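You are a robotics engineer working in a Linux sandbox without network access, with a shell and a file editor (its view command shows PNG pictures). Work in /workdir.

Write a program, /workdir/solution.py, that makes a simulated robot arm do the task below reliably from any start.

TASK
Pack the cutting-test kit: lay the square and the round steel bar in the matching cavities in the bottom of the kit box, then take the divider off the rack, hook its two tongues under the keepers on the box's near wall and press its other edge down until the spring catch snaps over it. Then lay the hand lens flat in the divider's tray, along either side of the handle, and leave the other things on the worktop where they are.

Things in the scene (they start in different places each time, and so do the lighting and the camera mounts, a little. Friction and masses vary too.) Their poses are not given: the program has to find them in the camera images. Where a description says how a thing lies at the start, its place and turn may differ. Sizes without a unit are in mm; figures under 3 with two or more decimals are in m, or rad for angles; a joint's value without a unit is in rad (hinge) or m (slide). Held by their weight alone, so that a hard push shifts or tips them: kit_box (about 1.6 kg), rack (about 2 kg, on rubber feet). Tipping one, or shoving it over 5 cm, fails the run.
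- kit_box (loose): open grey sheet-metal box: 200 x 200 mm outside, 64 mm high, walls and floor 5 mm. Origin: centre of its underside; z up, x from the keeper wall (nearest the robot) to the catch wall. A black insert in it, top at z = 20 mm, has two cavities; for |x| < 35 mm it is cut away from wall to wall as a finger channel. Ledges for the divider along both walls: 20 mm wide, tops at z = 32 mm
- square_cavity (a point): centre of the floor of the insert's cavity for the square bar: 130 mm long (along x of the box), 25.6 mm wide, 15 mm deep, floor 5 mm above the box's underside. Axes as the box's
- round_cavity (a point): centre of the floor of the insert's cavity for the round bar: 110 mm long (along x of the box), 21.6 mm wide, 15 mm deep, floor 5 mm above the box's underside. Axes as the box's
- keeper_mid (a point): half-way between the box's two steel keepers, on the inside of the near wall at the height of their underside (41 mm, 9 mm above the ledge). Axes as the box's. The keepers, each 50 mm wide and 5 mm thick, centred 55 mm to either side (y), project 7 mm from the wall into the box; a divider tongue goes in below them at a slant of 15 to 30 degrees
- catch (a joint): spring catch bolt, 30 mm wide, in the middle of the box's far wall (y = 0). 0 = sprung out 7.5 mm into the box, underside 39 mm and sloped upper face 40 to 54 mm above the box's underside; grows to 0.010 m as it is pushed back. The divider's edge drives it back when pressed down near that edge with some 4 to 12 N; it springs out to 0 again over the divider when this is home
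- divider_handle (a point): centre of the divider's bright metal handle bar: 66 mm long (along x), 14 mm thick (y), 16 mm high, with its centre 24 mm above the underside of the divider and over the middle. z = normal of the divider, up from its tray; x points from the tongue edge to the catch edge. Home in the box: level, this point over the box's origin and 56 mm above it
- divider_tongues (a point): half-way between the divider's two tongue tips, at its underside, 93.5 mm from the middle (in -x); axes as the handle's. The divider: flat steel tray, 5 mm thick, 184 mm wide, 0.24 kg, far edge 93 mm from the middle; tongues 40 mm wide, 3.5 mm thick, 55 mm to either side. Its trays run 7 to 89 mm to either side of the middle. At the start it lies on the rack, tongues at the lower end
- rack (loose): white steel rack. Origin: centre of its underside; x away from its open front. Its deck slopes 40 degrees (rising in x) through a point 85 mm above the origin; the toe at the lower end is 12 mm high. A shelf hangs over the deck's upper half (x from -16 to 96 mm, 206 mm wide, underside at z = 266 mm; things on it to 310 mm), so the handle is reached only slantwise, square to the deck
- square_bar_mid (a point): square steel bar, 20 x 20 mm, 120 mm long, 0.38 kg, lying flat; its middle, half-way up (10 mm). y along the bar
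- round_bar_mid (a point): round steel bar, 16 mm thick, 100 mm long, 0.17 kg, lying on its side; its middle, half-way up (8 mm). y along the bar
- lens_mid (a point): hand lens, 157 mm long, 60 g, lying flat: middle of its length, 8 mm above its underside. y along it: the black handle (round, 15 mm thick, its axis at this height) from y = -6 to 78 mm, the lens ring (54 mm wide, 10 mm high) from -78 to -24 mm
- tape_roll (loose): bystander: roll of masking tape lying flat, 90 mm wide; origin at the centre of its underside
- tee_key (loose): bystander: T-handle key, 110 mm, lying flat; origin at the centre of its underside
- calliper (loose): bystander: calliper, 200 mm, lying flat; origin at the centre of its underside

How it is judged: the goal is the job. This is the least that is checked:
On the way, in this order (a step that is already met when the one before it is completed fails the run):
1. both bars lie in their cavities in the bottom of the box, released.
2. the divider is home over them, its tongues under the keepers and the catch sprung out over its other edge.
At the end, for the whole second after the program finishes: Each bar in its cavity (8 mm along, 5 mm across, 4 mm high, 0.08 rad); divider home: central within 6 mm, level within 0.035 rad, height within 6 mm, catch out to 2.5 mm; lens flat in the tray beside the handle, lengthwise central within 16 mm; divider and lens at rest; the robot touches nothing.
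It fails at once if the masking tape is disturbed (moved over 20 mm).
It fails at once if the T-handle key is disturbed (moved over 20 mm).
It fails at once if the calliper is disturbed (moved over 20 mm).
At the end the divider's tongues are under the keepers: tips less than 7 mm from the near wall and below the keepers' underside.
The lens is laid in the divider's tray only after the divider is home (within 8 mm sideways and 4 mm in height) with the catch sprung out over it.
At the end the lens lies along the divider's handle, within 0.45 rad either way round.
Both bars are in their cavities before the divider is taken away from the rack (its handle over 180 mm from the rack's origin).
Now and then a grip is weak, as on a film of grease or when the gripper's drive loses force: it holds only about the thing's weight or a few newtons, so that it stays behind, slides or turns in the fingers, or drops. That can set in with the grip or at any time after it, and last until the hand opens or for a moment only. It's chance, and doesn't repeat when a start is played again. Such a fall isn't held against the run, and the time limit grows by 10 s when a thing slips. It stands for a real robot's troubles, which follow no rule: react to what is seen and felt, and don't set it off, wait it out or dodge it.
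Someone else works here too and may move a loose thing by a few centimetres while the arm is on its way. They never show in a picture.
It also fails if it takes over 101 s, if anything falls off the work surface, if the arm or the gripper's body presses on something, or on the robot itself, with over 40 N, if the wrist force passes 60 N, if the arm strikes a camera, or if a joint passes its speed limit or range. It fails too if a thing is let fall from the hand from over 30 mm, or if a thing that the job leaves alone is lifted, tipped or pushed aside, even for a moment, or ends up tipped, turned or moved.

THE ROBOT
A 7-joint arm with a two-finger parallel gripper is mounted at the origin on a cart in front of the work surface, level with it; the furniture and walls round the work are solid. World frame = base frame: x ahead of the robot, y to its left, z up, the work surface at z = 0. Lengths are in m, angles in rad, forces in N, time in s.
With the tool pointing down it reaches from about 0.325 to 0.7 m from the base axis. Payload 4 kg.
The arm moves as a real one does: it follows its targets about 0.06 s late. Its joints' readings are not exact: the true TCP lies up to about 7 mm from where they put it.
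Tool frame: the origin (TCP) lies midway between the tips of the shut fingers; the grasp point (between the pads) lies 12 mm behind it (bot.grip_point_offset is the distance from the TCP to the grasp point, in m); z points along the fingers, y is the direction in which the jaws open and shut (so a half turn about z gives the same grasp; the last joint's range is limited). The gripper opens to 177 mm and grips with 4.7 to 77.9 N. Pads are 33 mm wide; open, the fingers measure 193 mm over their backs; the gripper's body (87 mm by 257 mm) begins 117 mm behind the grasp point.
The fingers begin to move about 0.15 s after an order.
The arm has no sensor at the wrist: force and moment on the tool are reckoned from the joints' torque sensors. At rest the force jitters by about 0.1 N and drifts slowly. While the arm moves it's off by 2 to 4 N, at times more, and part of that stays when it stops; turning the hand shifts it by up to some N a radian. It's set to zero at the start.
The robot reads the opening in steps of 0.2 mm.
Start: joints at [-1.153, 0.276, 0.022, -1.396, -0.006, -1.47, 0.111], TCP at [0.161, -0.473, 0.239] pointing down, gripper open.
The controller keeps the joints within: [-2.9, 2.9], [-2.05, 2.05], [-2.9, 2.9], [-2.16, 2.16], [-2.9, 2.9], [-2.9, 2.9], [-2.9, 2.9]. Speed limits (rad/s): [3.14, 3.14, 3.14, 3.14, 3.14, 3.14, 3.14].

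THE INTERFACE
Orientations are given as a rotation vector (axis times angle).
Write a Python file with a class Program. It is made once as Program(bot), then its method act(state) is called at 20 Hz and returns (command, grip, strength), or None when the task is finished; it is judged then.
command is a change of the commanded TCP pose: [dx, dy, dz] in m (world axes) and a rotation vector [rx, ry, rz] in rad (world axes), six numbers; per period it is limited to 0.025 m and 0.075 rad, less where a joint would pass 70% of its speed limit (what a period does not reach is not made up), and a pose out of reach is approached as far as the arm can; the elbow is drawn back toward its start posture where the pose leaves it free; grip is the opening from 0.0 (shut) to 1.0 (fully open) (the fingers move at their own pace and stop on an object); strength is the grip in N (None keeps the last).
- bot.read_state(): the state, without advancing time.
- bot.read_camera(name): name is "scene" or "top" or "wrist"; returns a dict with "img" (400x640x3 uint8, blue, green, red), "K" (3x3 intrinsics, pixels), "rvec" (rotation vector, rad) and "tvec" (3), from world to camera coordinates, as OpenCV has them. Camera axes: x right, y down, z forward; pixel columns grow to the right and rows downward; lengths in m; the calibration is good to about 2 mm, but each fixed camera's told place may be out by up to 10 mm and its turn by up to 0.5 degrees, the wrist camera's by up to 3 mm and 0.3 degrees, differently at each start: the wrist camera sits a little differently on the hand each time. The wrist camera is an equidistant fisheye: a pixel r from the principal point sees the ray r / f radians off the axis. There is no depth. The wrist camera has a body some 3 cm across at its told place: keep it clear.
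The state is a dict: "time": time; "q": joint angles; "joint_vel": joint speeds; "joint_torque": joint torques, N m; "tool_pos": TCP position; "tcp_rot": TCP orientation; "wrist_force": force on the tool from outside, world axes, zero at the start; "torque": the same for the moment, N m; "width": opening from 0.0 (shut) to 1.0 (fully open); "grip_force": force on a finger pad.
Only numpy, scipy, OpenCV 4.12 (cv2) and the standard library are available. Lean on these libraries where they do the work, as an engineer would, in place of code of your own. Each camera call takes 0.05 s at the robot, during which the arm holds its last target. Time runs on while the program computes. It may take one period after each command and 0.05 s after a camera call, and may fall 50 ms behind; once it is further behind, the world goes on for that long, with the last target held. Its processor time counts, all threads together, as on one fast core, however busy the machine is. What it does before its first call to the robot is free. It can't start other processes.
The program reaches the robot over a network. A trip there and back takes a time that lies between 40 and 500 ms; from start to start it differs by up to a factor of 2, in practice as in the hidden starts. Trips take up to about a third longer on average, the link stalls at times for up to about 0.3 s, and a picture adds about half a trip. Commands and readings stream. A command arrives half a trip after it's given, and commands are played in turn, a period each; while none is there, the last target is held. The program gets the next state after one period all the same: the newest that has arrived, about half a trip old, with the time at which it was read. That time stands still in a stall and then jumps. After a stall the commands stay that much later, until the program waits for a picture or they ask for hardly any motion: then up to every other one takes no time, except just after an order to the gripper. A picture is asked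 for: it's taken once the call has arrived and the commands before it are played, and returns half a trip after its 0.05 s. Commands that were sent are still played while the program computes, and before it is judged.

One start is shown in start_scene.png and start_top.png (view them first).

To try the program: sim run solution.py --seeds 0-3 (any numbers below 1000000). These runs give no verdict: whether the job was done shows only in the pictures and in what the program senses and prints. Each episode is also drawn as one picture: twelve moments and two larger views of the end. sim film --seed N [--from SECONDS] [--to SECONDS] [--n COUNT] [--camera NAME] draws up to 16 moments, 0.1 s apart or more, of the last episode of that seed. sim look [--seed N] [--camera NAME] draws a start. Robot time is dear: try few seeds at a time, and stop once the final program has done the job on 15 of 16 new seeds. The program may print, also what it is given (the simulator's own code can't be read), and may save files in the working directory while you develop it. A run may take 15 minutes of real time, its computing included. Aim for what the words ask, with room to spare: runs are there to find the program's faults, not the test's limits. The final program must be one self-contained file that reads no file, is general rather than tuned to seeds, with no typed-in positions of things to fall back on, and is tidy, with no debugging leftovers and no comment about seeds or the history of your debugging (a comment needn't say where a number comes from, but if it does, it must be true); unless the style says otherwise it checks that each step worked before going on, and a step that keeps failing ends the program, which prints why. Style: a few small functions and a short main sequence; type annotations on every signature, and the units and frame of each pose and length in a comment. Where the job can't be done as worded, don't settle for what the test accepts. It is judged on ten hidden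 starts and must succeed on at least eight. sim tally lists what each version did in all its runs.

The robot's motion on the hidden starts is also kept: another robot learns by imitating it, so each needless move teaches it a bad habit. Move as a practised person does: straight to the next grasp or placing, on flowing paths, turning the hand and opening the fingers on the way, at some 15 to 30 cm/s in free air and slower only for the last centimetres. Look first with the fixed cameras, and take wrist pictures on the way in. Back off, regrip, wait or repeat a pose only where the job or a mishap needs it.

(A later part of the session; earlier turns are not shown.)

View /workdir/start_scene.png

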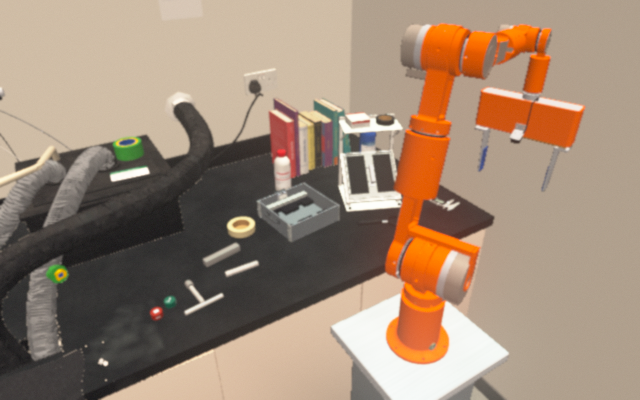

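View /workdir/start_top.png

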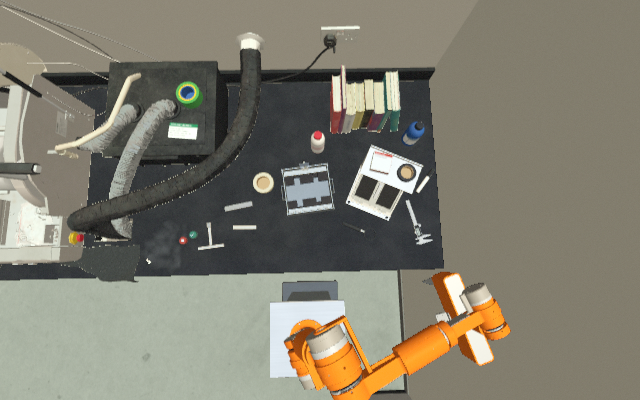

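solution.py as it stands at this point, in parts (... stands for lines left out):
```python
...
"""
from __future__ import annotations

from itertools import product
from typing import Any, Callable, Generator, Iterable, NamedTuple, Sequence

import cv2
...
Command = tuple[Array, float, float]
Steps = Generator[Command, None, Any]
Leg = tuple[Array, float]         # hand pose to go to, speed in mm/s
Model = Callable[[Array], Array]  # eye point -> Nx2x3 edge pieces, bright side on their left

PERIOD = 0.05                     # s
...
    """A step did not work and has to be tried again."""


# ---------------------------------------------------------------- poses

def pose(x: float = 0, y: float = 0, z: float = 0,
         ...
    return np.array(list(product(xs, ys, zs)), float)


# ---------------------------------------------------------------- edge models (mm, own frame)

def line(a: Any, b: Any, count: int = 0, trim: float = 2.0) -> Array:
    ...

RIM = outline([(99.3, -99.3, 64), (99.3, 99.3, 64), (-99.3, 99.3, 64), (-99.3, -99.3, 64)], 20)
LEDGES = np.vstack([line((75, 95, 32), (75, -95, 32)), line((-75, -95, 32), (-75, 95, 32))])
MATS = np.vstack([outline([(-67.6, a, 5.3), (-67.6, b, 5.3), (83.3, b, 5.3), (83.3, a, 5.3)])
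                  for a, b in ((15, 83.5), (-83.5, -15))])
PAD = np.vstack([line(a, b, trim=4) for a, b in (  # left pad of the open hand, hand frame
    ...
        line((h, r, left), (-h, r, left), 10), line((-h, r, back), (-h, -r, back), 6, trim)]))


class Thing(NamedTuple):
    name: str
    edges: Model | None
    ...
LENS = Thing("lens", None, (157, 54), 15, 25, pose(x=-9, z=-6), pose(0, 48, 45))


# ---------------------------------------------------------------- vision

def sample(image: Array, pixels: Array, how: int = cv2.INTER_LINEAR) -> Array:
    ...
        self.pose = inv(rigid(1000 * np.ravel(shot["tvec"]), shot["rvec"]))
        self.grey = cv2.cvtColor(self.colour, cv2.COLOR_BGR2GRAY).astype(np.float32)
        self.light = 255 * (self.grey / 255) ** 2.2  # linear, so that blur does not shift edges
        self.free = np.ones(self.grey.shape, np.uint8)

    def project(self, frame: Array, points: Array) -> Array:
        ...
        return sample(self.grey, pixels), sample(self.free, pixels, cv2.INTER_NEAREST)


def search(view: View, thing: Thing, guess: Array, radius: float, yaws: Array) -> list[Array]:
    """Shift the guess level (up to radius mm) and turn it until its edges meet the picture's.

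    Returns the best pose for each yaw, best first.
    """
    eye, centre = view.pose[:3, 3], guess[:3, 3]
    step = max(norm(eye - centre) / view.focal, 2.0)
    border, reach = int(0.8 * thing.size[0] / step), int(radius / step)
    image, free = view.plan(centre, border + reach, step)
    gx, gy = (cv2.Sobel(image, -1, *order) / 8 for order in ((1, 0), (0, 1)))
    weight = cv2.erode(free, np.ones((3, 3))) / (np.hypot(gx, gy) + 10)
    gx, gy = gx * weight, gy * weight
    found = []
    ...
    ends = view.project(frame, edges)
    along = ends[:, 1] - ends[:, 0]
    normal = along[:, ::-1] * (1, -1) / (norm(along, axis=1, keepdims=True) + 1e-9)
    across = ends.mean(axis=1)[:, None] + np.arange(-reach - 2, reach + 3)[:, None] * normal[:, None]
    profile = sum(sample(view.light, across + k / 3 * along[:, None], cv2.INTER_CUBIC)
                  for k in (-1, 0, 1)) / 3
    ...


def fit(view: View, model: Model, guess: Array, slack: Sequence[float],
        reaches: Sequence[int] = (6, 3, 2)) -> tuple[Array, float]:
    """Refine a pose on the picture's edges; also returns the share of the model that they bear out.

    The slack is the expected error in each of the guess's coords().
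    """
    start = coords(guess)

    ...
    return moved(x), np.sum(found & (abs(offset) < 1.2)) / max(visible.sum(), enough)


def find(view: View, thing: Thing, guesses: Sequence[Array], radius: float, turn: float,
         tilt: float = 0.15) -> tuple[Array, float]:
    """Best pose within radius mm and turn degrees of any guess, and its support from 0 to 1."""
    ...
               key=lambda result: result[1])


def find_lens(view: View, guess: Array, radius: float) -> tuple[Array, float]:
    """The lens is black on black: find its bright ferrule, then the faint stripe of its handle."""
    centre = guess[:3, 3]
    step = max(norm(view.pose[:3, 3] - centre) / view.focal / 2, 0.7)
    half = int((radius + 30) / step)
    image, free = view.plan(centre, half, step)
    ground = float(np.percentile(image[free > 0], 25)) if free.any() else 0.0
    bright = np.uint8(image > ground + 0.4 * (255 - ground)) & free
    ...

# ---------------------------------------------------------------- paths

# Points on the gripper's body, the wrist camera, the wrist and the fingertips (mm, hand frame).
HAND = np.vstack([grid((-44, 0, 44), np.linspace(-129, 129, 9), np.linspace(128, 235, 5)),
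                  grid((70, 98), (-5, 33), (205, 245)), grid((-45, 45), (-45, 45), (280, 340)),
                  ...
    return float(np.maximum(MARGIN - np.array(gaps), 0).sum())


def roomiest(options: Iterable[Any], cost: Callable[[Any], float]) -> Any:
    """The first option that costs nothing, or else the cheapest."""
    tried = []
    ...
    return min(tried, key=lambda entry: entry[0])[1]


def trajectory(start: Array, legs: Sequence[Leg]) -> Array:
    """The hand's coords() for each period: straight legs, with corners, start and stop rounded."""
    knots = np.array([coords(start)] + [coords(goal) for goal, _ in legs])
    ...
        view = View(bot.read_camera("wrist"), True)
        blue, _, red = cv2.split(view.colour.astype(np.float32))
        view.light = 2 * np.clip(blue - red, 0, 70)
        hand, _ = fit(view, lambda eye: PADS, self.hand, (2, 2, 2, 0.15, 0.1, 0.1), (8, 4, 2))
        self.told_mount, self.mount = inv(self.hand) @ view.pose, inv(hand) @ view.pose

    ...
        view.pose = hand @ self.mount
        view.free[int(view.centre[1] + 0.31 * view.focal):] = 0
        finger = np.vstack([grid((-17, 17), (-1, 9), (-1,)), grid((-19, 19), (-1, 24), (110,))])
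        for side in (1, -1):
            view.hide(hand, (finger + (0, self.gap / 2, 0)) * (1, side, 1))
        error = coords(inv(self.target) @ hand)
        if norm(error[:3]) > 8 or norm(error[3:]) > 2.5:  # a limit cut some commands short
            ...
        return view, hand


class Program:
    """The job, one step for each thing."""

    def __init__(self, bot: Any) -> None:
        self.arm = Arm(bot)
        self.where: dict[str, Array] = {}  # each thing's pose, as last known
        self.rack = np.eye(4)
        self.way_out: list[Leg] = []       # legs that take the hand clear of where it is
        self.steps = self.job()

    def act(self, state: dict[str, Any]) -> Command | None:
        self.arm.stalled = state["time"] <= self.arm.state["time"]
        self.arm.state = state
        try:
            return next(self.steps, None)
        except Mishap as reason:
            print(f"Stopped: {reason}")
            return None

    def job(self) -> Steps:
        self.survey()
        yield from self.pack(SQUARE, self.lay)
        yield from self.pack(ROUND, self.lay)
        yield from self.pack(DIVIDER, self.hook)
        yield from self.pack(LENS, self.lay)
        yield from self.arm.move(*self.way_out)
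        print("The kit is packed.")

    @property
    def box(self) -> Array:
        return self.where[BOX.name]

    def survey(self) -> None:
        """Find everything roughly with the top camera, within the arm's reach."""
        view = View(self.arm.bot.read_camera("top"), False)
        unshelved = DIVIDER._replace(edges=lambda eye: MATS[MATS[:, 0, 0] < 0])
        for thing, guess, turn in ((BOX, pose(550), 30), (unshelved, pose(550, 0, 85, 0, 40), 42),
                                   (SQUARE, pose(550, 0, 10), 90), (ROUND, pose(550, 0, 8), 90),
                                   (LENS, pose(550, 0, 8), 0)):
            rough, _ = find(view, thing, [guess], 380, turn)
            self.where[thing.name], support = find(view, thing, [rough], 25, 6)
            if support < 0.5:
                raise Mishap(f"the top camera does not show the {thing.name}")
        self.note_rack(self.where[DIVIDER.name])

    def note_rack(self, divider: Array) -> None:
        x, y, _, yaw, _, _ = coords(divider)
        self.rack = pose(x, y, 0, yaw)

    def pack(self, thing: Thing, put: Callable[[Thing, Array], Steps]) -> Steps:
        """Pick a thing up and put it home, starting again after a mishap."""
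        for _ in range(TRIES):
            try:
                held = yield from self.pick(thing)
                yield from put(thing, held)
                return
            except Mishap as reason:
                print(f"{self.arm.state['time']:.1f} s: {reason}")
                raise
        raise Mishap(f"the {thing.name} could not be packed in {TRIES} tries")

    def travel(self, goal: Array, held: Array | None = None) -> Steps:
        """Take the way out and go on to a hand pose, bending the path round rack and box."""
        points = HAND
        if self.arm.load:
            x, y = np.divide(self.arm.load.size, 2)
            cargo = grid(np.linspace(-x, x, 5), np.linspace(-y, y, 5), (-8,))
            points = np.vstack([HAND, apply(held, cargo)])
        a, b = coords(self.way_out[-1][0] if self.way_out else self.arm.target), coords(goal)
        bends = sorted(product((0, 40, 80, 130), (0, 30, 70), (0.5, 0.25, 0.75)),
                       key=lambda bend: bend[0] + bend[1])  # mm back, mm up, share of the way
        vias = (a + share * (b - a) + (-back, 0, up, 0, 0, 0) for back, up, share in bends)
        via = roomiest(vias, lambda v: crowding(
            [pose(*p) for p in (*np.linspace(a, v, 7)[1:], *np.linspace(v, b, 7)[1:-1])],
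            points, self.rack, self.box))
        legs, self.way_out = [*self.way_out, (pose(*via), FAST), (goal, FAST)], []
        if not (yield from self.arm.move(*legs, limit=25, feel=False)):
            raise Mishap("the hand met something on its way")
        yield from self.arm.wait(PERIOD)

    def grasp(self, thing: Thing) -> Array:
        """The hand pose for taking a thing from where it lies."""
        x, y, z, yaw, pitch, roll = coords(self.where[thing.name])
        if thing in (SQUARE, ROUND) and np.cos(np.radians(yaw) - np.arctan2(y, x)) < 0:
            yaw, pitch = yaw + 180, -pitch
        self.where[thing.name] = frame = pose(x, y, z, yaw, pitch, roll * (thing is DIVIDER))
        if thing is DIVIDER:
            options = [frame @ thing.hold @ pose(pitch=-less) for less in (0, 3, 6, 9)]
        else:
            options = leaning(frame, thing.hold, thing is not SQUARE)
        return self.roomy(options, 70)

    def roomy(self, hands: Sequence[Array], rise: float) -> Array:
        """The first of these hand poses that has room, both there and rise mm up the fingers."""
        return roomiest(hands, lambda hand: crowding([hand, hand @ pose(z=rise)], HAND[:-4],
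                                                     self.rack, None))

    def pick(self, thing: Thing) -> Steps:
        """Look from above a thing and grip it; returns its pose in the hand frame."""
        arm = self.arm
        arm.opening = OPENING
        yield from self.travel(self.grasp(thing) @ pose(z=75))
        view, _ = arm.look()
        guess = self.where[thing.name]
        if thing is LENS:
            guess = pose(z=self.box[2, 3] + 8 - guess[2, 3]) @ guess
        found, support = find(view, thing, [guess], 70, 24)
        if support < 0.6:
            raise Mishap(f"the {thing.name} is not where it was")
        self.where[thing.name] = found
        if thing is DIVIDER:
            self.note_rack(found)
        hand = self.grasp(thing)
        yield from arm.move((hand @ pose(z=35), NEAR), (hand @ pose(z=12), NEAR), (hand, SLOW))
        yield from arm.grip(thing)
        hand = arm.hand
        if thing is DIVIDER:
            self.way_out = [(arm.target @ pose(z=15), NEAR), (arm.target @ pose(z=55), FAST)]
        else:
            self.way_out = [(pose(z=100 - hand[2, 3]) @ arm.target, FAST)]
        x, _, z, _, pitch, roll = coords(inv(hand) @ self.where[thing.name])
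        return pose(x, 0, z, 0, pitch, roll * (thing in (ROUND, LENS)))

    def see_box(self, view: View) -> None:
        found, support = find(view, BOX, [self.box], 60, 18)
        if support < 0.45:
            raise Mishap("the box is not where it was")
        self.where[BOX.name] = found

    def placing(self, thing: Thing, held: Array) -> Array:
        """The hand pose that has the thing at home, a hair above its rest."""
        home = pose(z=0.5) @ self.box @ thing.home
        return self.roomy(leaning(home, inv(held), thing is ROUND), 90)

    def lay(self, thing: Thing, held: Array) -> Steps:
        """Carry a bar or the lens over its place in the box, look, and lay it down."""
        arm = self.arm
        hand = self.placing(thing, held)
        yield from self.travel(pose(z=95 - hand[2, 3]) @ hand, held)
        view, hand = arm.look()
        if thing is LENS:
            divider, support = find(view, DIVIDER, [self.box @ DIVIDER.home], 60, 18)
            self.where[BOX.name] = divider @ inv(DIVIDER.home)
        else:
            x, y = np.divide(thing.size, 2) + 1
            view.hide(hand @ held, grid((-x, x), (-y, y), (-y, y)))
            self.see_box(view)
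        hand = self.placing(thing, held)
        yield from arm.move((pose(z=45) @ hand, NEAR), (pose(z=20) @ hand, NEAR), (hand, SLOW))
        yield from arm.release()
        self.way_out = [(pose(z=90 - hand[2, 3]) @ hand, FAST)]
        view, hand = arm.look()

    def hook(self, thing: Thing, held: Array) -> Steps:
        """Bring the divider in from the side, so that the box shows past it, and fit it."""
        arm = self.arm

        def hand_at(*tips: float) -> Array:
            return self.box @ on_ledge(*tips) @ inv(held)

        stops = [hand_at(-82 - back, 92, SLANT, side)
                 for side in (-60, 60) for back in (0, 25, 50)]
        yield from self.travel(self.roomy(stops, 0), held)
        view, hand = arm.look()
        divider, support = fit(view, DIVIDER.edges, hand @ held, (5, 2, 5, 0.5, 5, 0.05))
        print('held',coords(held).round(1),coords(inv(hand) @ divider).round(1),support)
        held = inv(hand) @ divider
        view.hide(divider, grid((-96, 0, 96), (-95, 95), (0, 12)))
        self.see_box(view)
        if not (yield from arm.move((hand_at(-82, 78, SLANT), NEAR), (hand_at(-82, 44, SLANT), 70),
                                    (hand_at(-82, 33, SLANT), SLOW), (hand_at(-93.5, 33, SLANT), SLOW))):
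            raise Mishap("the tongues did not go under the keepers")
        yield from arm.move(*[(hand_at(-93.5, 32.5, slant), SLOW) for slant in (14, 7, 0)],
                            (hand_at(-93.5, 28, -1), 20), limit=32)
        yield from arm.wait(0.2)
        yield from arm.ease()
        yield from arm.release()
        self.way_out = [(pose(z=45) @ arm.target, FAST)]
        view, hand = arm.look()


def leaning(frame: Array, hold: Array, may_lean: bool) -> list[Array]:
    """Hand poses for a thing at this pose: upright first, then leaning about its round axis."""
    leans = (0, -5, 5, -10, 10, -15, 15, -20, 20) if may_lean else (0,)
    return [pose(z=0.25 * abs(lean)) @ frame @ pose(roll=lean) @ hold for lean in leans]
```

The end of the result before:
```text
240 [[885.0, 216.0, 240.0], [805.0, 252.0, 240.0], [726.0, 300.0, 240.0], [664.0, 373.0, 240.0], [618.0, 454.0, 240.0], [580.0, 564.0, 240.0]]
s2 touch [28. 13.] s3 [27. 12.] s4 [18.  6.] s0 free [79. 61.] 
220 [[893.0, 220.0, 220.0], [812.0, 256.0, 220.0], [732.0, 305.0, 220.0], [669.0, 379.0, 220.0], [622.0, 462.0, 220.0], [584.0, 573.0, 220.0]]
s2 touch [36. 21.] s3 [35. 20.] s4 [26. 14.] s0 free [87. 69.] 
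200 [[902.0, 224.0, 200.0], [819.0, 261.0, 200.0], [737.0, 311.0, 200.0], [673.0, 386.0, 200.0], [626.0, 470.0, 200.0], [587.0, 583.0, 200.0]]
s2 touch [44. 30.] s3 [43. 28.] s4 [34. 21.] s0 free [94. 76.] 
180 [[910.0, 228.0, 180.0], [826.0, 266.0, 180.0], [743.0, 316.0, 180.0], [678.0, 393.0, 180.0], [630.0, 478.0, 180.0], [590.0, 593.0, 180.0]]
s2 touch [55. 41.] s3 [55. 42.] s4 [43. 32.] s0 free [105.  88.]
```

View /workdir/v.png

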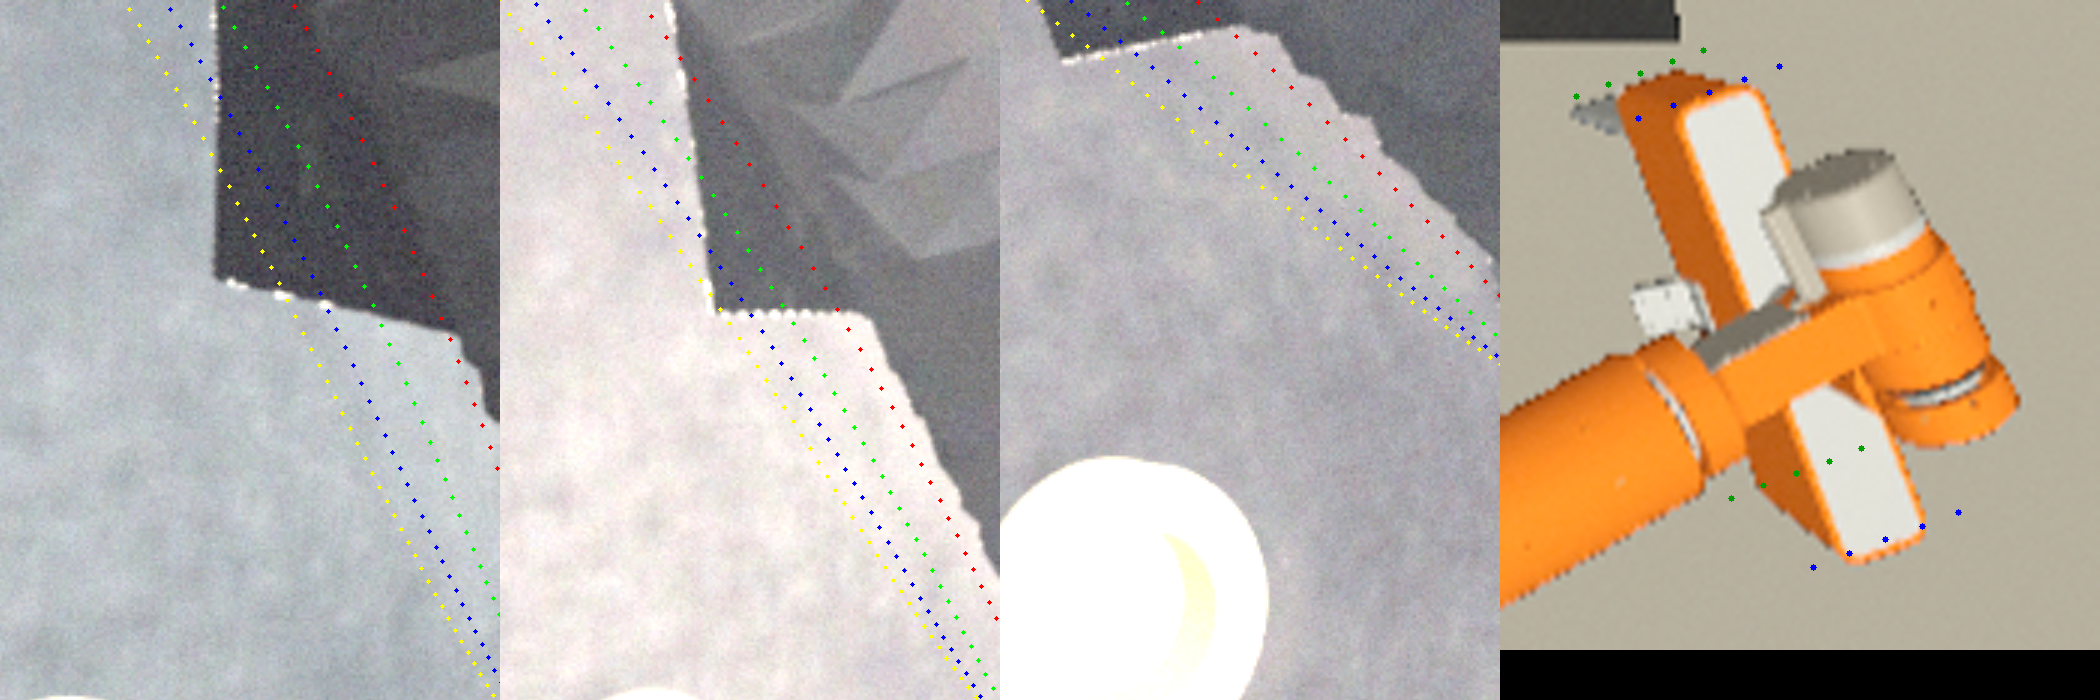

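```bash
cd /workdir; cat > m6.py <<'E'
from solution import *
import pickle
from scipy.signal import find_peaks
np.set_printoptions(precision=1,suppress=True,linewidth=170)
for f in ('d/r184086_51.pk','d/r186347_28.pk'):
  d=pickle.load(open(f,'rb'))
  for k in (3,4,7,10,12,13):
    v=View(d['pics'][k][1],True); v.pose=v.pose@inv(d['told'])@d['mount']; B=d['pics'][k][3]['box']; v.free[322:]=0
    B,q=fit(v,(lambda e:RIM) if k>9 else box_edges,B,(5,5,3,2,.1,.1),(8,5,3,2))
    out=[]
    for z in (46,50):
      P=grid(np.arange(105,150,.25),(0,),(z,)); pr=sample(v.light,v.project(B,P)[None],cv2.INTER_CUBIC)[0]; g=np.gradient(cv2.GaussianBlur(pr[None],(0,0),1)[0])
      out+=[P[g.argmax(),0],P[g.argmin(),0]]
    print(k,coords(B),round(q,2),v.eye(B),out, coords(inv(B)@fit(v,DIVIDER.edges,B@DIVIDER.home,(5,5,5,2,3,3))[0]) if k>9 else '')
E
python3 m6.py
```

```text
3 [642.2 -24.5  -1.5  -7.9  -0.1   0. ] 0.86 [ 81.6  51.3 320. ] [np.float64(117.75), np.float64(124.5), np.float64(117.25), np.float64(124.0)] 
4 [641.6 -24.9  -1.5  -7.9  -0.    0.1] 0.95 [ 79.3  58.5 230. ] [np.float64(118.75), np.float64(125.0), np.float64(118.0), np.float64(124.0)] 
7 [641.6 -25.1  -1.   -7.8  -0.1   0.2] 0.92 [ 79.1 -10.4 228. ] [np.float64(119.0), np.float64(125.25), np.float64(118.0), np.float64(124.0)] 
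10 [641.9 -24.9  -1.5  -7.9   0.    0.2] 1.0 [ 87.   14.5 264.9] [np.float64(117.75), np.float64(124.5), np.float64(117.25), np.float64(124.0)] [ 1.6  0.1 32.1 -0.   0.2  0.1]
12 [642.1 -23.9  -1.7  -7.9   0.    0.2] 1.0 [ 70.1  65.2 321.4] [np.float64(118.25), np.float64(124.75), np.float64(117.5), np.float64(124.0)] [ 1.7 -0.2 31.6 -0.   0.1  0. ]
13 [641.8 -24.5  -1.7  -7.9   0.1   0.1] 1.0 [ 72.1  60.1 261. ] [np.float64(119.0), np.float64(125.0), np.float64(118.25), np.float64(124.25)] [ 1.3  1.3 31.6 -0.1  0.1 -0. ]
3 [613.1   9.7  13.2   8.1  -0.2   0. ] 0.29 [ 77.5  55.3 303.2] [np.float64(105.5), np.float64(108.5), np.float64(105.5), np.float64(108.25)] 
4 [622.6   1.3  -1.1   8.1  -0.1   0.1] 0.9 [ 79.2  55.2 232.2] [np.float64(118.75), np.float64(125.0), np.float64(118.0), np.float64(124.0)] 
7 [622.4   1.7  -1.3   8.2  -0.1   0.1] 0.92 [ 78.8  25.2 223.6] [np.float64(119.0), np.float64(125.0), np.float64(118.0), np.float64(124.0)] 
10 [619.8   1.3  -1.6   8.3   0.    0.2] 1.0 [104.8  13.8 261.3] [np.float64(116.75), np.float64(124.25), np.float64(116.5), np.float64(124.0)] [ 0.5 -0.8 31.9  0.6  0.3  0. ]
12 [620.    2.   -1.4   8.3   0.    0.2] 0.99 [ 72.9  61.6 320.9] [np.float64(118.5), np.float64(124.5), np.float64(118.0), np.float64(124.0)] [ 0.7 -1.  31.4  0.6  0.2 -0.2]
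13 [619.9   1.7  -1.4   8.3   0.1   0.1] 0.99 [ 69.6  55.8 261.2] [np.float64(119.0), np.float64(124.75), np.float64(118.25), np.float64(124.0)] [-0.1  2.7 31.6 -0.   0.2 -0.2]
```

```bash
cd /workdir; python3 - <<'E'
s=open('solution.py').read()
def rep(a,b):
    global s
    assert s.count(a)==1,(a,s.count(a)); s=s.replace(a,b)
def between(a,b,new):
    global s
    i=s.index(a); j=s.index(b,i) if b else len(s); s=s[:i]+new+s[j:]
rep("from itertools import product\nfrom typing import Any, Callable, Generator, Iterable, NamedTuple, Sequence","from copy import copy\nfrom dataclasses import dataclass, replace\nfrom itertools import product\nfrom typing import Any, Callable, Generator, Iterable, Iterator, Sequence")
rep("Model = Callable","Sighting = tuple[Array, float]    # pose, and the picture's support for it from 0 to 1\nModel = Callable")
rep("MATS = np.vstack","STEM_END = line((124, -3, 50), (124, 3, 50), 2, 0.5)  # of the catch, when it is sprung out\nMATS = np.vstack")
between("class Thing(","# ---------------------------------------------------------------- vision",'''@dataclass(eq=False)
class Thing:
    name: str
    edges: Model | None
    size: tuple[float, float]  # mm, along its x and y
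    height: float              # mm from its underside up to its origin
    width: float = 0           # mm between the pads when it is held
    strength: float = 0        # N of grip
    home: tuple[float, float, float] = (0, 0, 0)  # mm: its origin's place in the box frame


BOX = Thing("box", box_edges, (200, 200), 0)
SQUARE = Thing("square bar", lambda eye: bar_edges(eye, 120, 20, False), (120, 20), 10,
               20, 30, (0, 42, 15))
ROUND = Thing("round bar", lambda eye: bar_edges(eye, 100, 16, True), (100, 16), 8,
              16, 30, (0, -42, 13))
DIVIDER = Thing("divider", lambda eye: MATS, (187, 184), 0, 14, 70, (0, 0, 32))
LENS = Thing("lens", None, (157, 54), 8, 15, 30, (0, 48, 45))
BARS = (SQUARE, ROUND)


def bulk(thing: Thing) -> Array:
    """Points throughout a slab that holds the thing (mm, own frame)."""
    x, y = np.divide(thing.size, 2) + 2
    return grid(np.linspace(-x, x, 5), np.linspace(-y, y, 5), (-thing.height, 10))


''')
rep('''        self.free = np.ones''','''        # Contrast against the black worktop, insert and mats, with bright shades run together.
        self.tone = 255 * self.light / (self.light + 3 * np.percentile(self.light[::4, ::4], 30))
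        self.free = np.ones''')
between("    def hide(","def search(",'''    def without(self, frame: Array, points: Array) -> View:
        """This view with the convex body that has these points (mm, in the frame) masked."""
        view, hull = copy(self), cv2.convexHull(self.project(frame, points).astype(np.int32))
        view.free = cv2.fillConvexPoly(self.free.copy(), hull, 0)
        return view

    def bare_steel(self, box: Array) -> View:
        """This view with the box's bluish paint blacked out and its steel ledges masked."""
        blue, _, red = cv2.split(cv2.blur(self.colour.astype(np.float32) + 1, (3, 3)))
        floor = self.project(box, grid((-25, 0, 25), range(-85, 86, 10), (5,)))[None]
        seen = sample(self.free, floor, cv2.INTER_NEAREST) > 0
        if not seen.any():
            return self
        warmth = red / blue / np.percentile(sample(red / blue, floor)[seen], 35)
        view, keep = copy(self), np.clip((warmth - 1.025) / 0.05, 0, 1).astype(np.float32)
        view.light, view.tone = self.light * keep, self.tone * keep
        for ledge in ((77, 95), (-77, -95)):
            view = view.without(box, grid(ledge, (-95, 95), (32,)))
        return view

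    def plan(self, image: Array, centre: Array, half: int, step: float) -> tuple[Array, Array]:
        """An image and the mask, laid on a level square of 2 * half + 1 cells of step mm."""
        x, y = np.meshgrid(*2 * [step * np.arange(-half, half + 1)])
        pixels = self.project(pose(*centre), np.dstack([x, y, 0 * x]))
        return sample(image, pixels), sample(self.free, pixels, cv2.INTER_NEAREST)


''')
rep("max(norm(eye - centre) / view.focal, 2.0)","max(norm(eye - centre) / view.focal, 2.0, radius / 80)")
rep("view.plan(centre, border + reach, step)","view.plan(view.tone, centre, border + reach, step)")
rep("view.plan(centre, half, step)","view.plan(view.grey, centre, half, step)")
rep("(np.hypot(gx, gy) + 10)","(np.hypot(gx, gy) + 20)")
between("    across = ends.mean","def fit(",'''    offsets = np.arange(-reach - 3, reach + 3)  # pixels
    across = ends.mean(axis=1)[:, None] + offsets[:, None] * normal[:, None]
    profile = sum(sample(view.light, across + k / 3 * along[:, None], cv2.INTER_CUBIC)
                  for k in (-1, 0, 1)) / 3
    slope = profile[:, 3:] - profile[:, 1:-2]
    before, at, after = slope[:, :-2], slope[:, 1:-1], slope[:, 2:]
    is_edge = (at > 6) & (at >= before) & (at >= after)
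    merit = is_edge * at / (abs(profile[:, :-5]) + 8) ** 2  # an edge that rises from black wins
    peak = np.arange(len(edges)), merit.argmax(axis=1)
    fine = (after - before) / (2 * np.maximum(2 * at - before - after, 1e-6))
    visible = sample(view.free, across, cv2.INTER_NEAREST).all(axis=1)
    return normal, peak[1] - reach + fine[peak], visible & is_edge[peak], visible


''')
rep('''(6, 3, 2)) -> tuple[Array, float]:
    """Refine a pose on the picture's edges; also returns the share of the model that they bear out.

    The slack is the expected error in each of the guess's coords().
    """''','''(8, 4, 2)) -> Sighting:
    """Refine a pose on the picture's edges; slack is the expected error in each of its coords()."""''')
between("def find(view","def find_lens",'''def find(view: View, thing: Thing, guess: Array, radius: float, turn: float,
         tilt: float = 0.1) -> Sighting:
    """The thing's pose within radius mm, turn degrees of yaw and some tilt degrees of a guess."""
    if thing is LENS:
        return find_lens(view, guess, radius)
    rise = 3 + 1.5 * tilt if view.fisheye else 0.5
    slack = (8, 8, rise, 4, tilt, tilt if thing is DIVIDER else 0.1)
    reaches = (6 + int(tilt), 4, 3, 2) if view.fisheye else (2, 2)
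    starts = search(view, thing, guess, radius, np.arange(-turn, turn + 1, 6))[:3]
    return best_of(fit(view, thing.edges, start, slack, reaches) for start in starts)


def best_of(sightings: Iterable[Sighting]) -> Sighting:
    """The first sighting that is beyond doubt, or else the best supported."""
    return cheapest(sightings, lambda sighting: max(0.95 - sighting[1], 0))


''')
rep("radius: float) -> tuple[Array, float]:\n    \"\"\"The lens","radius: float) -> Sighting:\n    \"\"\"The lens")
between("def roomiest","def trajectory","")
rep("# ---------------------------------------------------------------- edge models",'''def cheapest(options: Iterable[Any], cost: Callable[[Any], float]) -> Any:
    """The first option that costs nothing, or else the one that costs least."""
    tried = []
    for option in options:
        tried.append((cost(option), option))
        if tried[-1][0] == 0:
            break
    return min(tried, key=lambda entry: entry[0])[1]


# ---------------------------------------------------------------- edge models''')
rep("# ---------------------------------------------------------------- poses","# ---------------------------------------------------------------- helpers")
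between("# Points on the gripper's body","def trajectory",'''# Points on the gripper's body and the boss on its back, the camera and the wrist (mm, hand frame).
HAND = np.vstack([grid((-26, 26), np.linspace(-129, 129, 11), np.linspace(128, 235, 5)),
                  grid((-65,), (-20, 20), (120, 165)), grid((60, 96), (-4, 32), (207, 243)),
                  grid((-30, 30), (-30, 30), (280, 340))])
FINGERTIPS = grid((-17, 17), (-26, 26), (0,))           # mm, hand frame
SHOULDER, WRIST, FOLDED = (0, 0, 234), (0, 0, 389), 420  # mm: world; hand frame; least distance
# Fixed furniture: centre line (mm, world) of the hose that hangs over the worktop's far left.
HOSE = np.array([(880, 213), (803, 251), (725, 299), (663, 371), (617, 452), (579, 561)])
Solid = tuple[Array, tuple[float, float, float]]  # a block's pose and half sizes, mm


def furniture(rack: Array) -> list[Solid]:
    """The rack's shelf, back posts and deck, and the hose."""
    solids = [(rack @ pose(40, 0, 288), (56, 103, 22)), (rack @ pose(92, 0, 133), (10, 103, 133)),
              (rack @ pose(z=85, pitch=40) @ pose(-5, 0, -45), (105, 103, 50))]
    for start, run in zip(HOSE, np.diff(HOSE, axis=0)):
        heading = np.degrees(np.arctan2(run[1], run[0]))
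        solids.append((pose(*start + run / 2, 245, heading), (norm(run) / 2, 33, 38)))
    return solids


def crowding(hands: Sequence[Array], solids: Sequence[Solid], points: Array = HAND) -> float:
    """How far (mm) hand-frame points cut into the MARGIN round solids, summed over hand poses.

    Folding the elbow to its stop counts too.
    """
    world = np.array([apply(hand, points) for hand in hands])
    cuts = [FOLDED - norm([apply(hand, WRIST) - SHOULDER for hand in hands], axis=1)]
    for frame, half in solids:
        cuts.append(MARGIN - (abs(apply(inv(frame), world)) - half).max(axis=2).min(axis=1))
    return float(np.maximum(cuts, 0).sum())


def holds(thing: Thing) -> Iterator[Array]:
    """Hand poses for holding a thing (own frame): square to it first, then ever more tilted."""
    if thing is DIVIDER:
        yield from (pose(z=11, pitch=pitch) for pitch in (0, -3, -6, -9))
        return
    tilts = product((0, 8, 15, 22, 29), (0, -5, 5, -10, 10))
    for pitch, lean in sorted(tilts, key=lambda tilt: tilt[0] + 3.5 * abs(tilt[1])):
        dip = 0.28 * pitch + 0.35 * abs(lean)  # mm that a fingertip's corner hangs below the TCP
        yield pose(-9 * (thing is LENS), 0, 0.25 * thing.height + dip - thing.height, 0, pitch, lean)


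''')
rep("for side in (1, -1):\n            view.hide(hand,","for side in (1, -1):\n            view = view.without(hand,")
rep("(2, 2, 2, 0.15, 0.1, 0.1), (8, 4, 2))","(2, 2, 2, 0.15, 0.1, 0.1))")
between("class Program:",None,'''class Program:
    """The job: one pick and one placing for each thing, each checked and repeated if need be."""

    def __init__(self, bot: Any) -> None:
        self.arm = Arm(bot)
        self.where: dict[Thing, Array] = {}  # each thing's pose, as last known
        self.solids: list[Solid] = []        # what the hand must keep clear of
        self.held = np.eye(4)                # pose of the thing in the fingers, hand frame
        self.way_out: list[Leg] = []         # legs that take the hand clear of where it is
        self.steps = self.job()

    def job(self) -> Steps:
        self.survey()
        yield from self.pack(SQUARE, self.lay)
        yield from self.pack(ROUND, self.lay)
        yield from self.pack(DIVIDER, self.hook)
        yield from self.pack(LENS, self.lay)
        yield from self.arm.move(*self.way_out, feel=False)
        print("The kit is packed.")

    def act(self, state: dict[str, Any]) -> Command | None:
        self.arm.stalled = state["time"] <= self.arm.state["time"]
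        self.arm.state = state
        try:
            return next(self.steps, None)
        except Mishap as reason:
            print(f"Stopped: {reason}.")
            return None

    def pack(self, thing: Thing, put: Callable[[Thing], Steps]) -> Steps:
        """Pick a thing up and put it home, taking up the work again after each mishap."""
        for attempt in range(TRIES):
            try:
                if not self.arm.load:
                    view = yield from self.approach(thing, astray=attempt > 0)
                    if self.is_home(thing, view):
                        return
                    yield from self.take(thing)
                yield from put(thing)
                yield from self.let_go(thing)
                return
            except Mishap as reason:
                print(f"At {self.arm.state['time']:.1f} s {reason}.")
                yield from self.recover(thing)
        raise Mishap(f"the {thing.name} is not packed after {TRIES} tries")

    # ------------------------------------------------------------ seeing

    def survey(self) -> None:
        """Find everything roughly with the top camera, anywhere in front of the robot."""
        view = View(self.arm.bot.read_camera("top"), False)
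        unshelved = replace(DIVIDER, edges=lambda eye: MATS[MATS[:, 0, 0] < 0])
        for thing, model, level, turn in (
                (BOX, BOX, pose(), 30), (DIVIDER, unshelved, pose(z=85, pitch=40), 42),
                (SQUARE, SQUARE, pose(z=10), 90), (ROUND, ROUND, pose(z=8), 90),
                (LENS, LENS, pose(z=8), 0)):
            rough, _ = find(view, model, pose(550) @ level, 380, turn)
            self.where[thing], support = find(view, model, rough, 25, 6)
            if support < 0.5:
                raise Mishap(f"the top camera does not show the {thing.name}")
            if model is not SQUARE and model is not ROUND:
                view = view.without(self.where[thing], 1.2 * bulk(thing) + grid((0,), (0,), (0,)))
        self.note_rack()

    def note_rack(self) -> None:
        """Place the rack under the divider, if that lies on it."""
        x, y, z, yaw, pitch, _ = coords(self.where[DIVIDER])
        if abs(pitch - 40) < 2 and abs(z - 85) < 10:
            self.solids = furniture(pose(x, y, 0, yaw))

    def in_box(self, thing: Thing) -> Array:
        """The coords() of a thing in the box frame."""
        return coords(inv(self.where[BOX]) @ self.where[thing])

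    def over_box(self, thing: Thing) -> bool:
        return bool(abs(self.in_box(thing)[:2]).max() < 115)

    def see_box(self, view: View) -> None:
        """Measure the box afresh, past whatever lies in it or hangs over it."""
        for thing in (*BARS, DIVIDER, LENS):
            view = view.without(self.where[thing], bulk(thing))
        found, support = best_of(find(view, BOX, self.where[BOX], radius, 12) for radius in (20, 70))
        if support < 0.6:
            raise Mishap("the box is not to be seen")
        self.where[BOX] = found

    def sightings(self, thing: Thing, view: View, astray: bool) -> Iterator[Sighting]:
        """Search where the thing should be; if it is astray, also anywhere it may have fallen."""
        guess, box = self.where[thing], self.where[BOX]
        if thing in BARS and astray:
            other = ROUND if thing is SQUARE else SQUARE
            view = view.without(self.where[other], 0.7 * bulk(other))
        inside = view.bare_steel(box) if thing in BARS and (astray or self.over_box(thing)) else view
        loose = astray and (thing is DIVIDER or self.over_box(thing))
        yield find(inside if self.over_box(thing) else view, thing, guess, 70, 24, 4 if loose else 0.1)
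        if not astray:
            return
        x, y, _, yaw, _, _ = coords(guess)
        rest, turn = box[2, 3] + thing.height, 90 if thing in BARS else 48
        yield find(view, thing, pose(x, y, rest, yaw), 250, turn)
        if thing is DIVIDER:
            for roll, pitch, z in product((0, -20, 20, -40, 40), (0, 20, 40, -20), (45, 85)):
                yield find(view, thing, pose(x, y, z, yaw, pitch, roll), 140, 24, 8)
        else:
            for pitch, z in product((0, -20, 20), (37,) if thing is LENS else (15, 35, 60)):
                lying = box @ pose(z=z + thing.height, pitch=pitch)
                yield find(inside, thing, lying, 120, turn, 8)

    def is_home(self, thing: Thing, view: View) -> bool:
        """Whether a thing, as last seen, lies in its place, with room to spare."""
        place = self.in_box(thing)
        if thing is LENS:  # either tray will do
            place[1] = abs(place[1])
        if thing is not DIVIDER:
            place[3] = (place[3] + 90) % 180 - 90
        limits = {DIVIDER: (4, 4.5, 3.5, 3, 1.6, 1.6), LENS: (11, 14, 10, 12, 90, 90)}
        if (abs(place - (*thing.home, 0, 0, 0)) > limits.get(thing, (7, 4.5, 7, 4, 5, 90))).any():
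            return False
        return thing is not DIVIDER or measure(view, self.where[BOX], STEM_END, 2)[2].any()

    # ------------------------------------------------------------ moving

    def travel(self, goal: Array) -> Steps:
        """Take the way out and go on to a hand pose, bending the path round what is in the way."""
        arm = self.arm
        points = np.vstack([HAND, apply(self.held, bulk(arm.load)) if arm.load else FINGERTIPS])
        solids = [*self.solids, (self.where[BOX] @ pose(15, 0, 30), (117, 115, 30))]
        a, b = coords(self.way_out[-1][0] if self.way_out else arm.target), coords(goal)
        bends = sorted(product((0, 40, 80, 130), (0, 30, 70), (0.5, 0.25, 0.75)),
                       key=lambda bend: bend[0] + bend[1])  # mm back, mm up, share of the way
        vias = (a + share * (b - a) + (-back, 0, up, 0, 0, 0) for back, up, share in bends)

        def cost(via: Array) -> float:
            path = np.r_[np.linspace(a, via, 6)[1:], np.linspace(via, b, 6)[1:-1]]
            return crowding([pose(*point) for point in path], solids, points)

        allowed = 4 * crowding([pose(*a), goal], solids, points) + 3
        via = cheapest(vias, lambda via: max(cost(via) - allowed, 0))
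        legs, self.way_out = [*self.way_out, (pose(*via), FAST), (goal, FAST)], []
        if not (yield from arm.move(*legs, limit=22, feel=False)):
            raise Mishap("the hand met something on its way")
        yield from arm.wait(PERIOD)

    def grasp(self, thing: Thing) -> Array:
        """The hand pose for taking a thing that leaves most room, both here and in the box."""
        x, y, z, yaw, pitch, roll = coords(self.where[thing])
        bearing = np.degrees(np.arctan2(y, x))
        if thing in BARS and abs((yaw - bearing + 180) % 360 - 180) > 100:
            yaw, pitch = yaw + 180, -pitch
        frame = self.where[thing] = pose(x, y, z, yaw, pitch, roll * (thing is DIVIDER))
        home = self.where[BOX] @ pose(*thing.home)
        return frame @ cheapest(holds(thing), lambda hold: crowding(
            [frame @ hold @ pose(z=rise) for rise in (0, 45, 90)] + [home @ hold], self.solids))

    def approach(self, thing: Thing, astray: bool) -> Steps:
        """Go over a thing and locate it with the wrist camera; returns the picture."""
        self.arm.opening, rise = OPENING, 75
        for _ in range(4):
            hover = self.grasp(thing) @ pose(z=rise)
            yield from self.travel(pose(z=max(20 + 75 * self.over_box(thing) - hover[2, 3], 0)) @ hover)
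            view, _ = self.arm.look()
            if astray and self.over_box(thing):
                self.see_box(view)
            found, support = best_of(self.sightings(thing, view, astray))
            if support < 0.8:
                astray, rise = True, rise + 50
                continue
            shift = coords(inv(self.where[thing]) @ found)
            self.where[thing] = found
            if norm(shift[:3]) < (20 if astray else 60) and norm(shift[3:5]) < 25:
                return view
            rise = 75
        raise Mishap(f"the {thing.name} is not to be seen")

    def take(self, thing: Thing) -> Steps:
        """Come down on a thing and grip it."""
        arm = self.arm
        if thing is DIVIDER:
            self.note_rack()
        hand = self.grasp(thing)
        yield from arm.move((hand @ pose(z=40), NEAR), (hand @ pose(z=14), NEAR), (hand, SLOW))
        if norm(arm.target[:3, 3] - hand[:3, 3]) > 7:
            raise Mishap(f"the fingers are held up above the {thing.name}")
        x, _, z, _, pitch, roll = coords(inv(arm.target) @ self.where[thing])
        self.held = pose(x, 0, z, 0, pitch, roll * (thing in (ROUND, LENS)))
        yield from arm.grip(thing)
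        if thing is DIVIDER:
            self.way_out = [(arm.target @ pose(z=15), NEAR), (arm.target @ pose(z=55), FAST)]
        else:
            self.way_out = [(self.raised(95), FAST)]

    def raised(self, z: float) -> Array:
        """The hand's target drawn back along the fingers, to at least z mm above the worktop."""
        hand = self.arm.target
        return hand @ pose(z=max(z - hand[2, 3], 0) / hand[2, 2])

    def placing(self, thing: Thing) -> Array:
        """The hand pose that has a thing at home; the round bar may roll to keep the hand clear."""
        leans = (0, -5, -10, -15) if thing is ROUND else (0,)
        homes = (pose(*thing.home) @ pose(z=0.7 - 0.3 * lean, roll=lean) for lean in leans)
        return cheapest((self.where[BOX] @ home @ inv(self.held) for home in homes),
                        lambda hand: crowding([pose(z=z) @ hand for z in (0, 45, 90)], self.solids))

    def lay(self, thing: Thing) -> Steps:
        """Carry a bar or the lens over its place in the box, look, and lower it."""
        arm = self.arm
        hand = self.placing(thing)
        yield from self.travel(pose(z=95 - hand[2, 3]) @ hand)
        view, hand = arm.look()
        self.where[thing] = hand @ self.held
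        self.see_box(view)
        hand = self.placing(thing)
        yield from arm.move((pose(z=45) @ hand, NEAR), (pose(z=22) @ hand, NEAR), (hand, SLOW))
        if arm.target[2, 3] - hand[2, 3] > 24:
            raise Mishap(f"the {thing.name} is held up above its place")

    def slanted(self, x: float, z: float, slant: float = SLANT, y: float = 0) -> Array:
        """The hand pose that has the divider's tongue tips at (x, y, z) mm in the box frame."""
        return self.where[BOX] @ pose(x, y, z, pitch=slant) @ pose(x=93.5) @ inv(self.held)

    def hook(self, thing: Thing) -> Steps:
        """Get the divider's tongues under the keepers, swing it down and press it past the catch."""
        tips = apply(inv(self.where[BOX]) @ self.where[thing], (-93.5, 0, 0))  # mm, box frame
        if norm(tips - (-93, 0, 32)) > 4.5:
            yield from self.offer_up(thing)
        self.way_out = []
        slant = coords(inv(self.where[BOX]) @ self.arm.target @ self.held)[4]
        swing = [(self.slanted(-94, 32.5, share * slant), SLOW) for share in (0.67, 0.33)]
        yield from self.arm.move(*swing, (self.slanted(-94, 32, 0), 30),
                                 (self.slanted(-94, 27.5, -1), 20), limit=30)
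        yield from self.arm.wait(0.2)
        yield from self.arm.ease()

    def offer_up(self, thing: Thing) -> Steps:
        """Bring the divider in from the side, so that the box shows past it, and hook it in."""
        arm = self.arm
        if self.over_box(thing) and self.way_out:
            self.way_out = [(pose(z=50) @ arm.target, NEAR)]
        stops = (self.slanted(-82 - back, 92, y=y) for y in (-60, 60) for back in (0, 25, 50))
        yield from self.travel(cheapest(stops, lambda hand: crowding([hand], self.solids)))
        view, hand = arm.look()
        found, support = best_of(find(view, thing, hand @ pose(pitch=pitch) @ self.held, 24, 0, 4)
                                 for pitch in (0, -12, 12, -24, 24, -36))
        if support < 0.8:
            raise Mishap("the divider is not to be seen in the fingers")
        x, _, z, _, pitch, _ = coords(inv(hand) @ found)
        self.held, self.where[thing] = pose(x, 0, z, 0, pitch), found
        self.see_box(view)
        if not (yield from arm.move((self.slanted(-82, 78), NEAR), (self.slanted(-82, 44), 70),
                                    (self.slanted(-82, 33), SLOW), (self.slanted(-94, 33), SLOW))):
            yield from arm.move((self.where[BOX] @ pose(x=8) @ inv(self.where[BOX]) @ arm.target, SLOW))
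            raise Mishap("the tongues do not go under the keepers")

    def let_go(self, thing: Thing) -> Steps:
        """Open the fingers and make sure that the thing lies at home."""
        arm = self.arm
        self.where[thing] = arm.target @ self.held
        yield from arm.release()
        self.way_out = [(self.raised(95), FAST)]
        view, _ = arm.look()
        if thing in BARS:
            found, support = find(view.bare_steel(self.where[BOX]), thing, self.where[thing], 16, 0)
        else:
            found, support = find(view, thing, self.where[thing], 16, 0, 2)
        if support > 0.6:
            self.where[thing] = found
        self.see_box(view)
        if support <= 0.6 or not self.is_home(thing, view):
            raise Mishap(f"the {thing.name} does not lie in its place")

    def recover(self, thing: Thing) -> Steps:
        """Plan the hand's way out after a mishap, and reckon where a dropped thing went."""
        arm = self.arm
        self.way_out = [(pose(z=max(130 - arm.target[2, 3], 0)) @ arm.target, NEAR)]
        if arm.load:
            self.where[thing] = arm.target @ self.held
            return
        if arm.opening == 0:
            fell = arm.hand @ self.held
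            if norm(fell[:2, 3] - self.where[thing][:2, 3]) > 60:
                self.where[thing] = pose(*fell[:2, 3], 60, coords(fell)[3])
            yield from arm.release()
        self.way_out = [(self.raised(80), NEAR)]
''')
open('solution.py','w').write(s)
h=open('harness.txt').read()
h=h.replace("def find(view,thing,guesses,radius,turn,*a,**k):\n    r=_find(view,thing,guesses,","def find(view,thing,guess,radius,turn,*a,**k):\n    r=_find(view,thing,guess,").replace("coords(guesses[0]))[:4]","coords(guess))[:6]").replace("dict(getattr(_P,'where',{}))","{t.name:v for t,v in getattr(_P,'where',{}).items()}").replace(",where=s.where","").replace("if view.fisheye:","if view.fisheye and (r[1]>.55 or radius<75):")
open('harness.txt','w').write(h)
E
cat > t2.py <<'E'
# offline: survey + dry-run of the planned paths with an ideal arm; reports true clearances
from solution import *
import solution as S,pickle,glob,time
np.set_printoptions(precision=1,suppress=True,linewidth=170)
class Bot:
    def __init__(s,d): s.d=d
    def read_state(s): return s.d['st']
    def read_camera(s,n): return s.d[n]
for fn in sorted(glob.glob('d/s*.pk')):
    p=Program(Bot(pickle.load(open(fn,'rb')))); t=time.process_time(); p.survey(); print(fn,round(time.process_time()-t,2),'box',coords(p.where[BOX])[[0,1,3]])
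    for th in (SQUARE,ROUND,DIVIDER,LENS):
        t=time.process_time(); g=p.grasp(th); t=time.process_time()-t; p.held=inv(g)@p.where[th]
        h=p.placing(th)
        print('   ',th.name,coords(p.where[th])[[0,1,3]],'hold',coords(inv(p.held))[[2,4,5]],'cost',round(crowding([g@pose(z=z) for z in(0,45,90)],p.solids)),'place roll',coords(h)[5].round(),round(crowding([pose(z=z)@h for z in(0,45,90)],p.solids)),round(t,3))
E
OMP_NUM_THREADS=1 python3 t2.py
```

```text
d/s17208340.pk 0.55 box [612.5   8.6   7.6]
    square bar [435.8 251.6  92.1] hold [-7.5 -0.   0. ] cost 0 place roll -0.0 0 0.002
    round bar [491.  206.7  83.9] hold [-6. -0. -0.] cost 0 place roll -15.0 0 0.002
    divider [ 647.2 -249.   -11.4] hold [11. -0.  0.] cost 0 place roll -0.0 0 0.002
    lens [ 423.5 -189.4  -67.4] hold [-6. -0.  0.] cost 0 place roll -0.0 0 0.002
d/s17209002.pk 0.56 box [644.  -30.8  -8.9]
    square bar [579.2 234.8  70.2] hold [-7.5 -0.   0. ] cost 0 place roll -0.0 0 0.002
    round bar [407.1 265.1 100. ] hold [-6. -0. -0.] cost 0 place roll -5.0 0 0.002
    divider [ 617.5 -314.3  -15.1] hold [11. -0. -0.] cost 0 place roll -0.0 0 0.003
    lens [ 462.8 -226.9  -96. ] hold [-6. -0.  0.] cost 0 place roll -0.0 0 0.002
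d/s17510524.pk 0.51 box [588.2 -33.7   1.5]
    square bar [473.3 239.5 -65.6] hold [-7.5 -0.   0. ] cost 0 place roll -0.0 0 0.002
    round bar [569.1 281.5  83.3] hold [-1.8 15.   0. ] cost 0 place roll -0.0 0 0.006
    divider [ 590.5 -317.9  -24.7] hold [11. -0. -0.] cost 0 place roll -0.0 0 0.002
    lens [ 423.1 -214.2  -78. ] hold [-6. -0.  0.] cost 0 place roll -0.0 0 0.002
d/s17510765.pk 0.47 box [580.3  20.9  -7.1]
    square bar [597.4 247.   94. ] hold [-3.3 15.  -0. ] cost 0 place roll -0.0 0 0.004
    round bar [409.4 217.8  62. ] hold [-6. -0. -0.] cost 0 place roll -0.0 0 0.002
    divider [ 643.9 -251.2  -20.3] hold [11. -0. -0.] cost 0 place roll -0.0 0 0.002
    lens [ 467.7 -186.9  -84. ] hold [-6. -0.  0.] cost 0 place roll -0.0 0 0.002
d/s17512519.pk 0.45 box [622.   20.5  -4. ]
    square bar [514.9 226.9 -68.5] hold [-7.5 -0.   0. ] cost 0 place roll -0.0 0 0.002
    round bar [379.6 331.   68.7] hold [-6. -0. -0.] cost 0 place roll -0.0 0 0.002
    divider [ 602.6 -301.9  -25.3] hold [11. -0.  0.] cost 0 place roll -0.0 0 0.002
    lens [ 416.3 -132.3  -74. ] hold [-6. -0.  0.] cost 0 place roll -0.0 0 0.002
d/s17512908.pk 0.44 box [648.9  21.7  -7.7]
    square bar [425.5 256.1  74.6] hold [-7.5 -0.   0. ] cost 0 place roll -0.0 0 0.002
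    round bar [545.4 309.   86.3] hold [-1.8 15.  -0. ] cost 0 place roll -0.0 0 0.005
    divider [ 588.4 -314.8  -24. ] hold [11. -0.  0.] cost 0 place roll -0.0 0 0.002
    lens [ 407.9 -132.9  -74. ] hold [-6. -0.  0.] cost 0 place roll -0.0 0 0.002
d/s17524543.pk 0.45 box [573.9  40.7  -4.5]
    square bar [444.1 274.6  85.2] hold [-7.5 -0.   0. ] cost 0 place roll -0.0 0 0.001
    round bar [550.1 245.6 103.5] hold [-3.8  8.  -0. ] cost 0 place roll -0.0 0 0.004
    divider [ 651.4 -292.4   -2.6] hold [11. -0. -0.] cost 0 place roll -0.0 0 0.002
    lens [ 430.7 -197.6  -92. ] hold [-6. -0.  0.] cost 0 place roll -0.0 0 0.002
d/s17524980.pk 0.4 box [579.6  -7.1  -1.9]
    square bar [569.  277.5  95.9] hold [-1.3 22.   0. ] cost 0 place roll -0.0 0 0.008
    round bar [357.8 299.1 100.6] hold [-6. -0. -0.] cost 0 place roll -5.0 0 0.002
    divider [ 607.4 -264.   -16.1] hold [11. -3.  0.] cost 0 place roll -0.0 0 0.002
    lens [ 427.5 -176.3  -71.4] hold [-6. -0.  0.] cost 0 place roll -0.0 0 0.002
d/s17530403.pk 0.51 box [649.3 -27.7   4.5]
    square bar [586.8 215.9 -72.8] hold [-4. -0. 10.] cost 0 place roll 10.0 6 0.019
    round bar [462.4 253.2  89.2] hold [-3.8  8.   0. ] cost 0 place roll -15.0 6 0.003
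    divider [ 656.2 -274.7   -4. ] hold [11. -6.  0.] cost 0 place roll 0.0 11 0.005
    lens [ 826.3 -278.7  -88. ] hold [ 3.9 29.  -5. ] cost 99 place roll -5.0 0 0.033
d/s17531015.pk 0.49 box [623.6  40.2   4.8]
    square bar [485.8 180.8  76. ] hold [-7.5 -0.   0. ] cost 0 place roll -0.0 0 0.002
    round bar [552.6 245.8  87.1] hold [-6. -0.  0.] cost 0 place roll -0.0 0 0.002
    divider [ 596.6 -332.6  -23.2] hold [11. -0.  0.] cost 0 place roll -0.0 0 0.002
    lens [ 394.4 -270.9 -112.6] hold [-6. -0.  0.] cost 0 place roll -0.0 0 0.003
d/s17538247.pk 0.46 box [665.5  40.4  -6.3]
    square bar [398.5 265.7 110.3] hold [-7.5 -0.  -0. ] cost 0 place roll -0.0 0 0.002
    round bar [544.  254.9 -70.2] hold [-4.3 -0.   5. ] cost 0 place roll 5.0 0 0.008
    divider [ 628.8 -319.   -11.3] hold [11. -0. -0.] cost 0 place roll -0.0 0 0.001
    lens [ 397.7 -239.1  -86. ] hold [-6. -0.  0.] cost 0 place roll -0.0 0 0.002
d/s17538285.pk 0.44 box [596.  -22.3  -8.1]
    square bar [479.4 259.9  99.5] hold [-7.5 -0.  -0. ] cost 0 place roll -0.0 0 0.002
    round bar [537.5 206.   94.7] hold [-6. -0.  0.] cost 0 place roll -0.0 0 0.002
    divider [ 557.2 -322.7  -31.3] hold [11. -3. -0.] cost 0 place roll -0.0 0 0.003
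    lens [ 378.4 -255.9  -98. ] hold [-6. -0.  0.] cost 0 place roll -0.0 0 0.002
d/s17543773.pk 0.45 box [589.6  38.9  -4. ]
    square bar [517.9 247.5  94.5] hold [-7.5 -0.  -0. ] cost 0 place roll 0.0 0 0.002
    round bar [395.9 262.4  92.2] hold [-6. -0. -0.] cost 0 place roll 0.0 0 0.002
    divider [ 671.9 -218.2  -19.2] hold [11. -0.  0.] cost 0 place roll 0.0 0 0.002
    lens [ 486.1 -168.9  -68. ] hold [-6. -0.  0.] cost 0 place roll 0.0 0 0.002
Traceback (most recent call last):
  File "/workdir/t2.py", line 10, in <module>
    p=Program(Bot(pickle.load(open(fn,'rb')))); t=time.process_time(); p.survey(); print(fn,round(time.process_time()-t,2),'box',coords(p.where[BOX])[[0,1,3]])
                                                                       ~~~~~~~~^^
  File "/workdir/solution.py", line 568, in survey
    raise Mishap(f"the top camera does not show the {thing.name}")
solution.Mishap: the top camera does not show the lens
```

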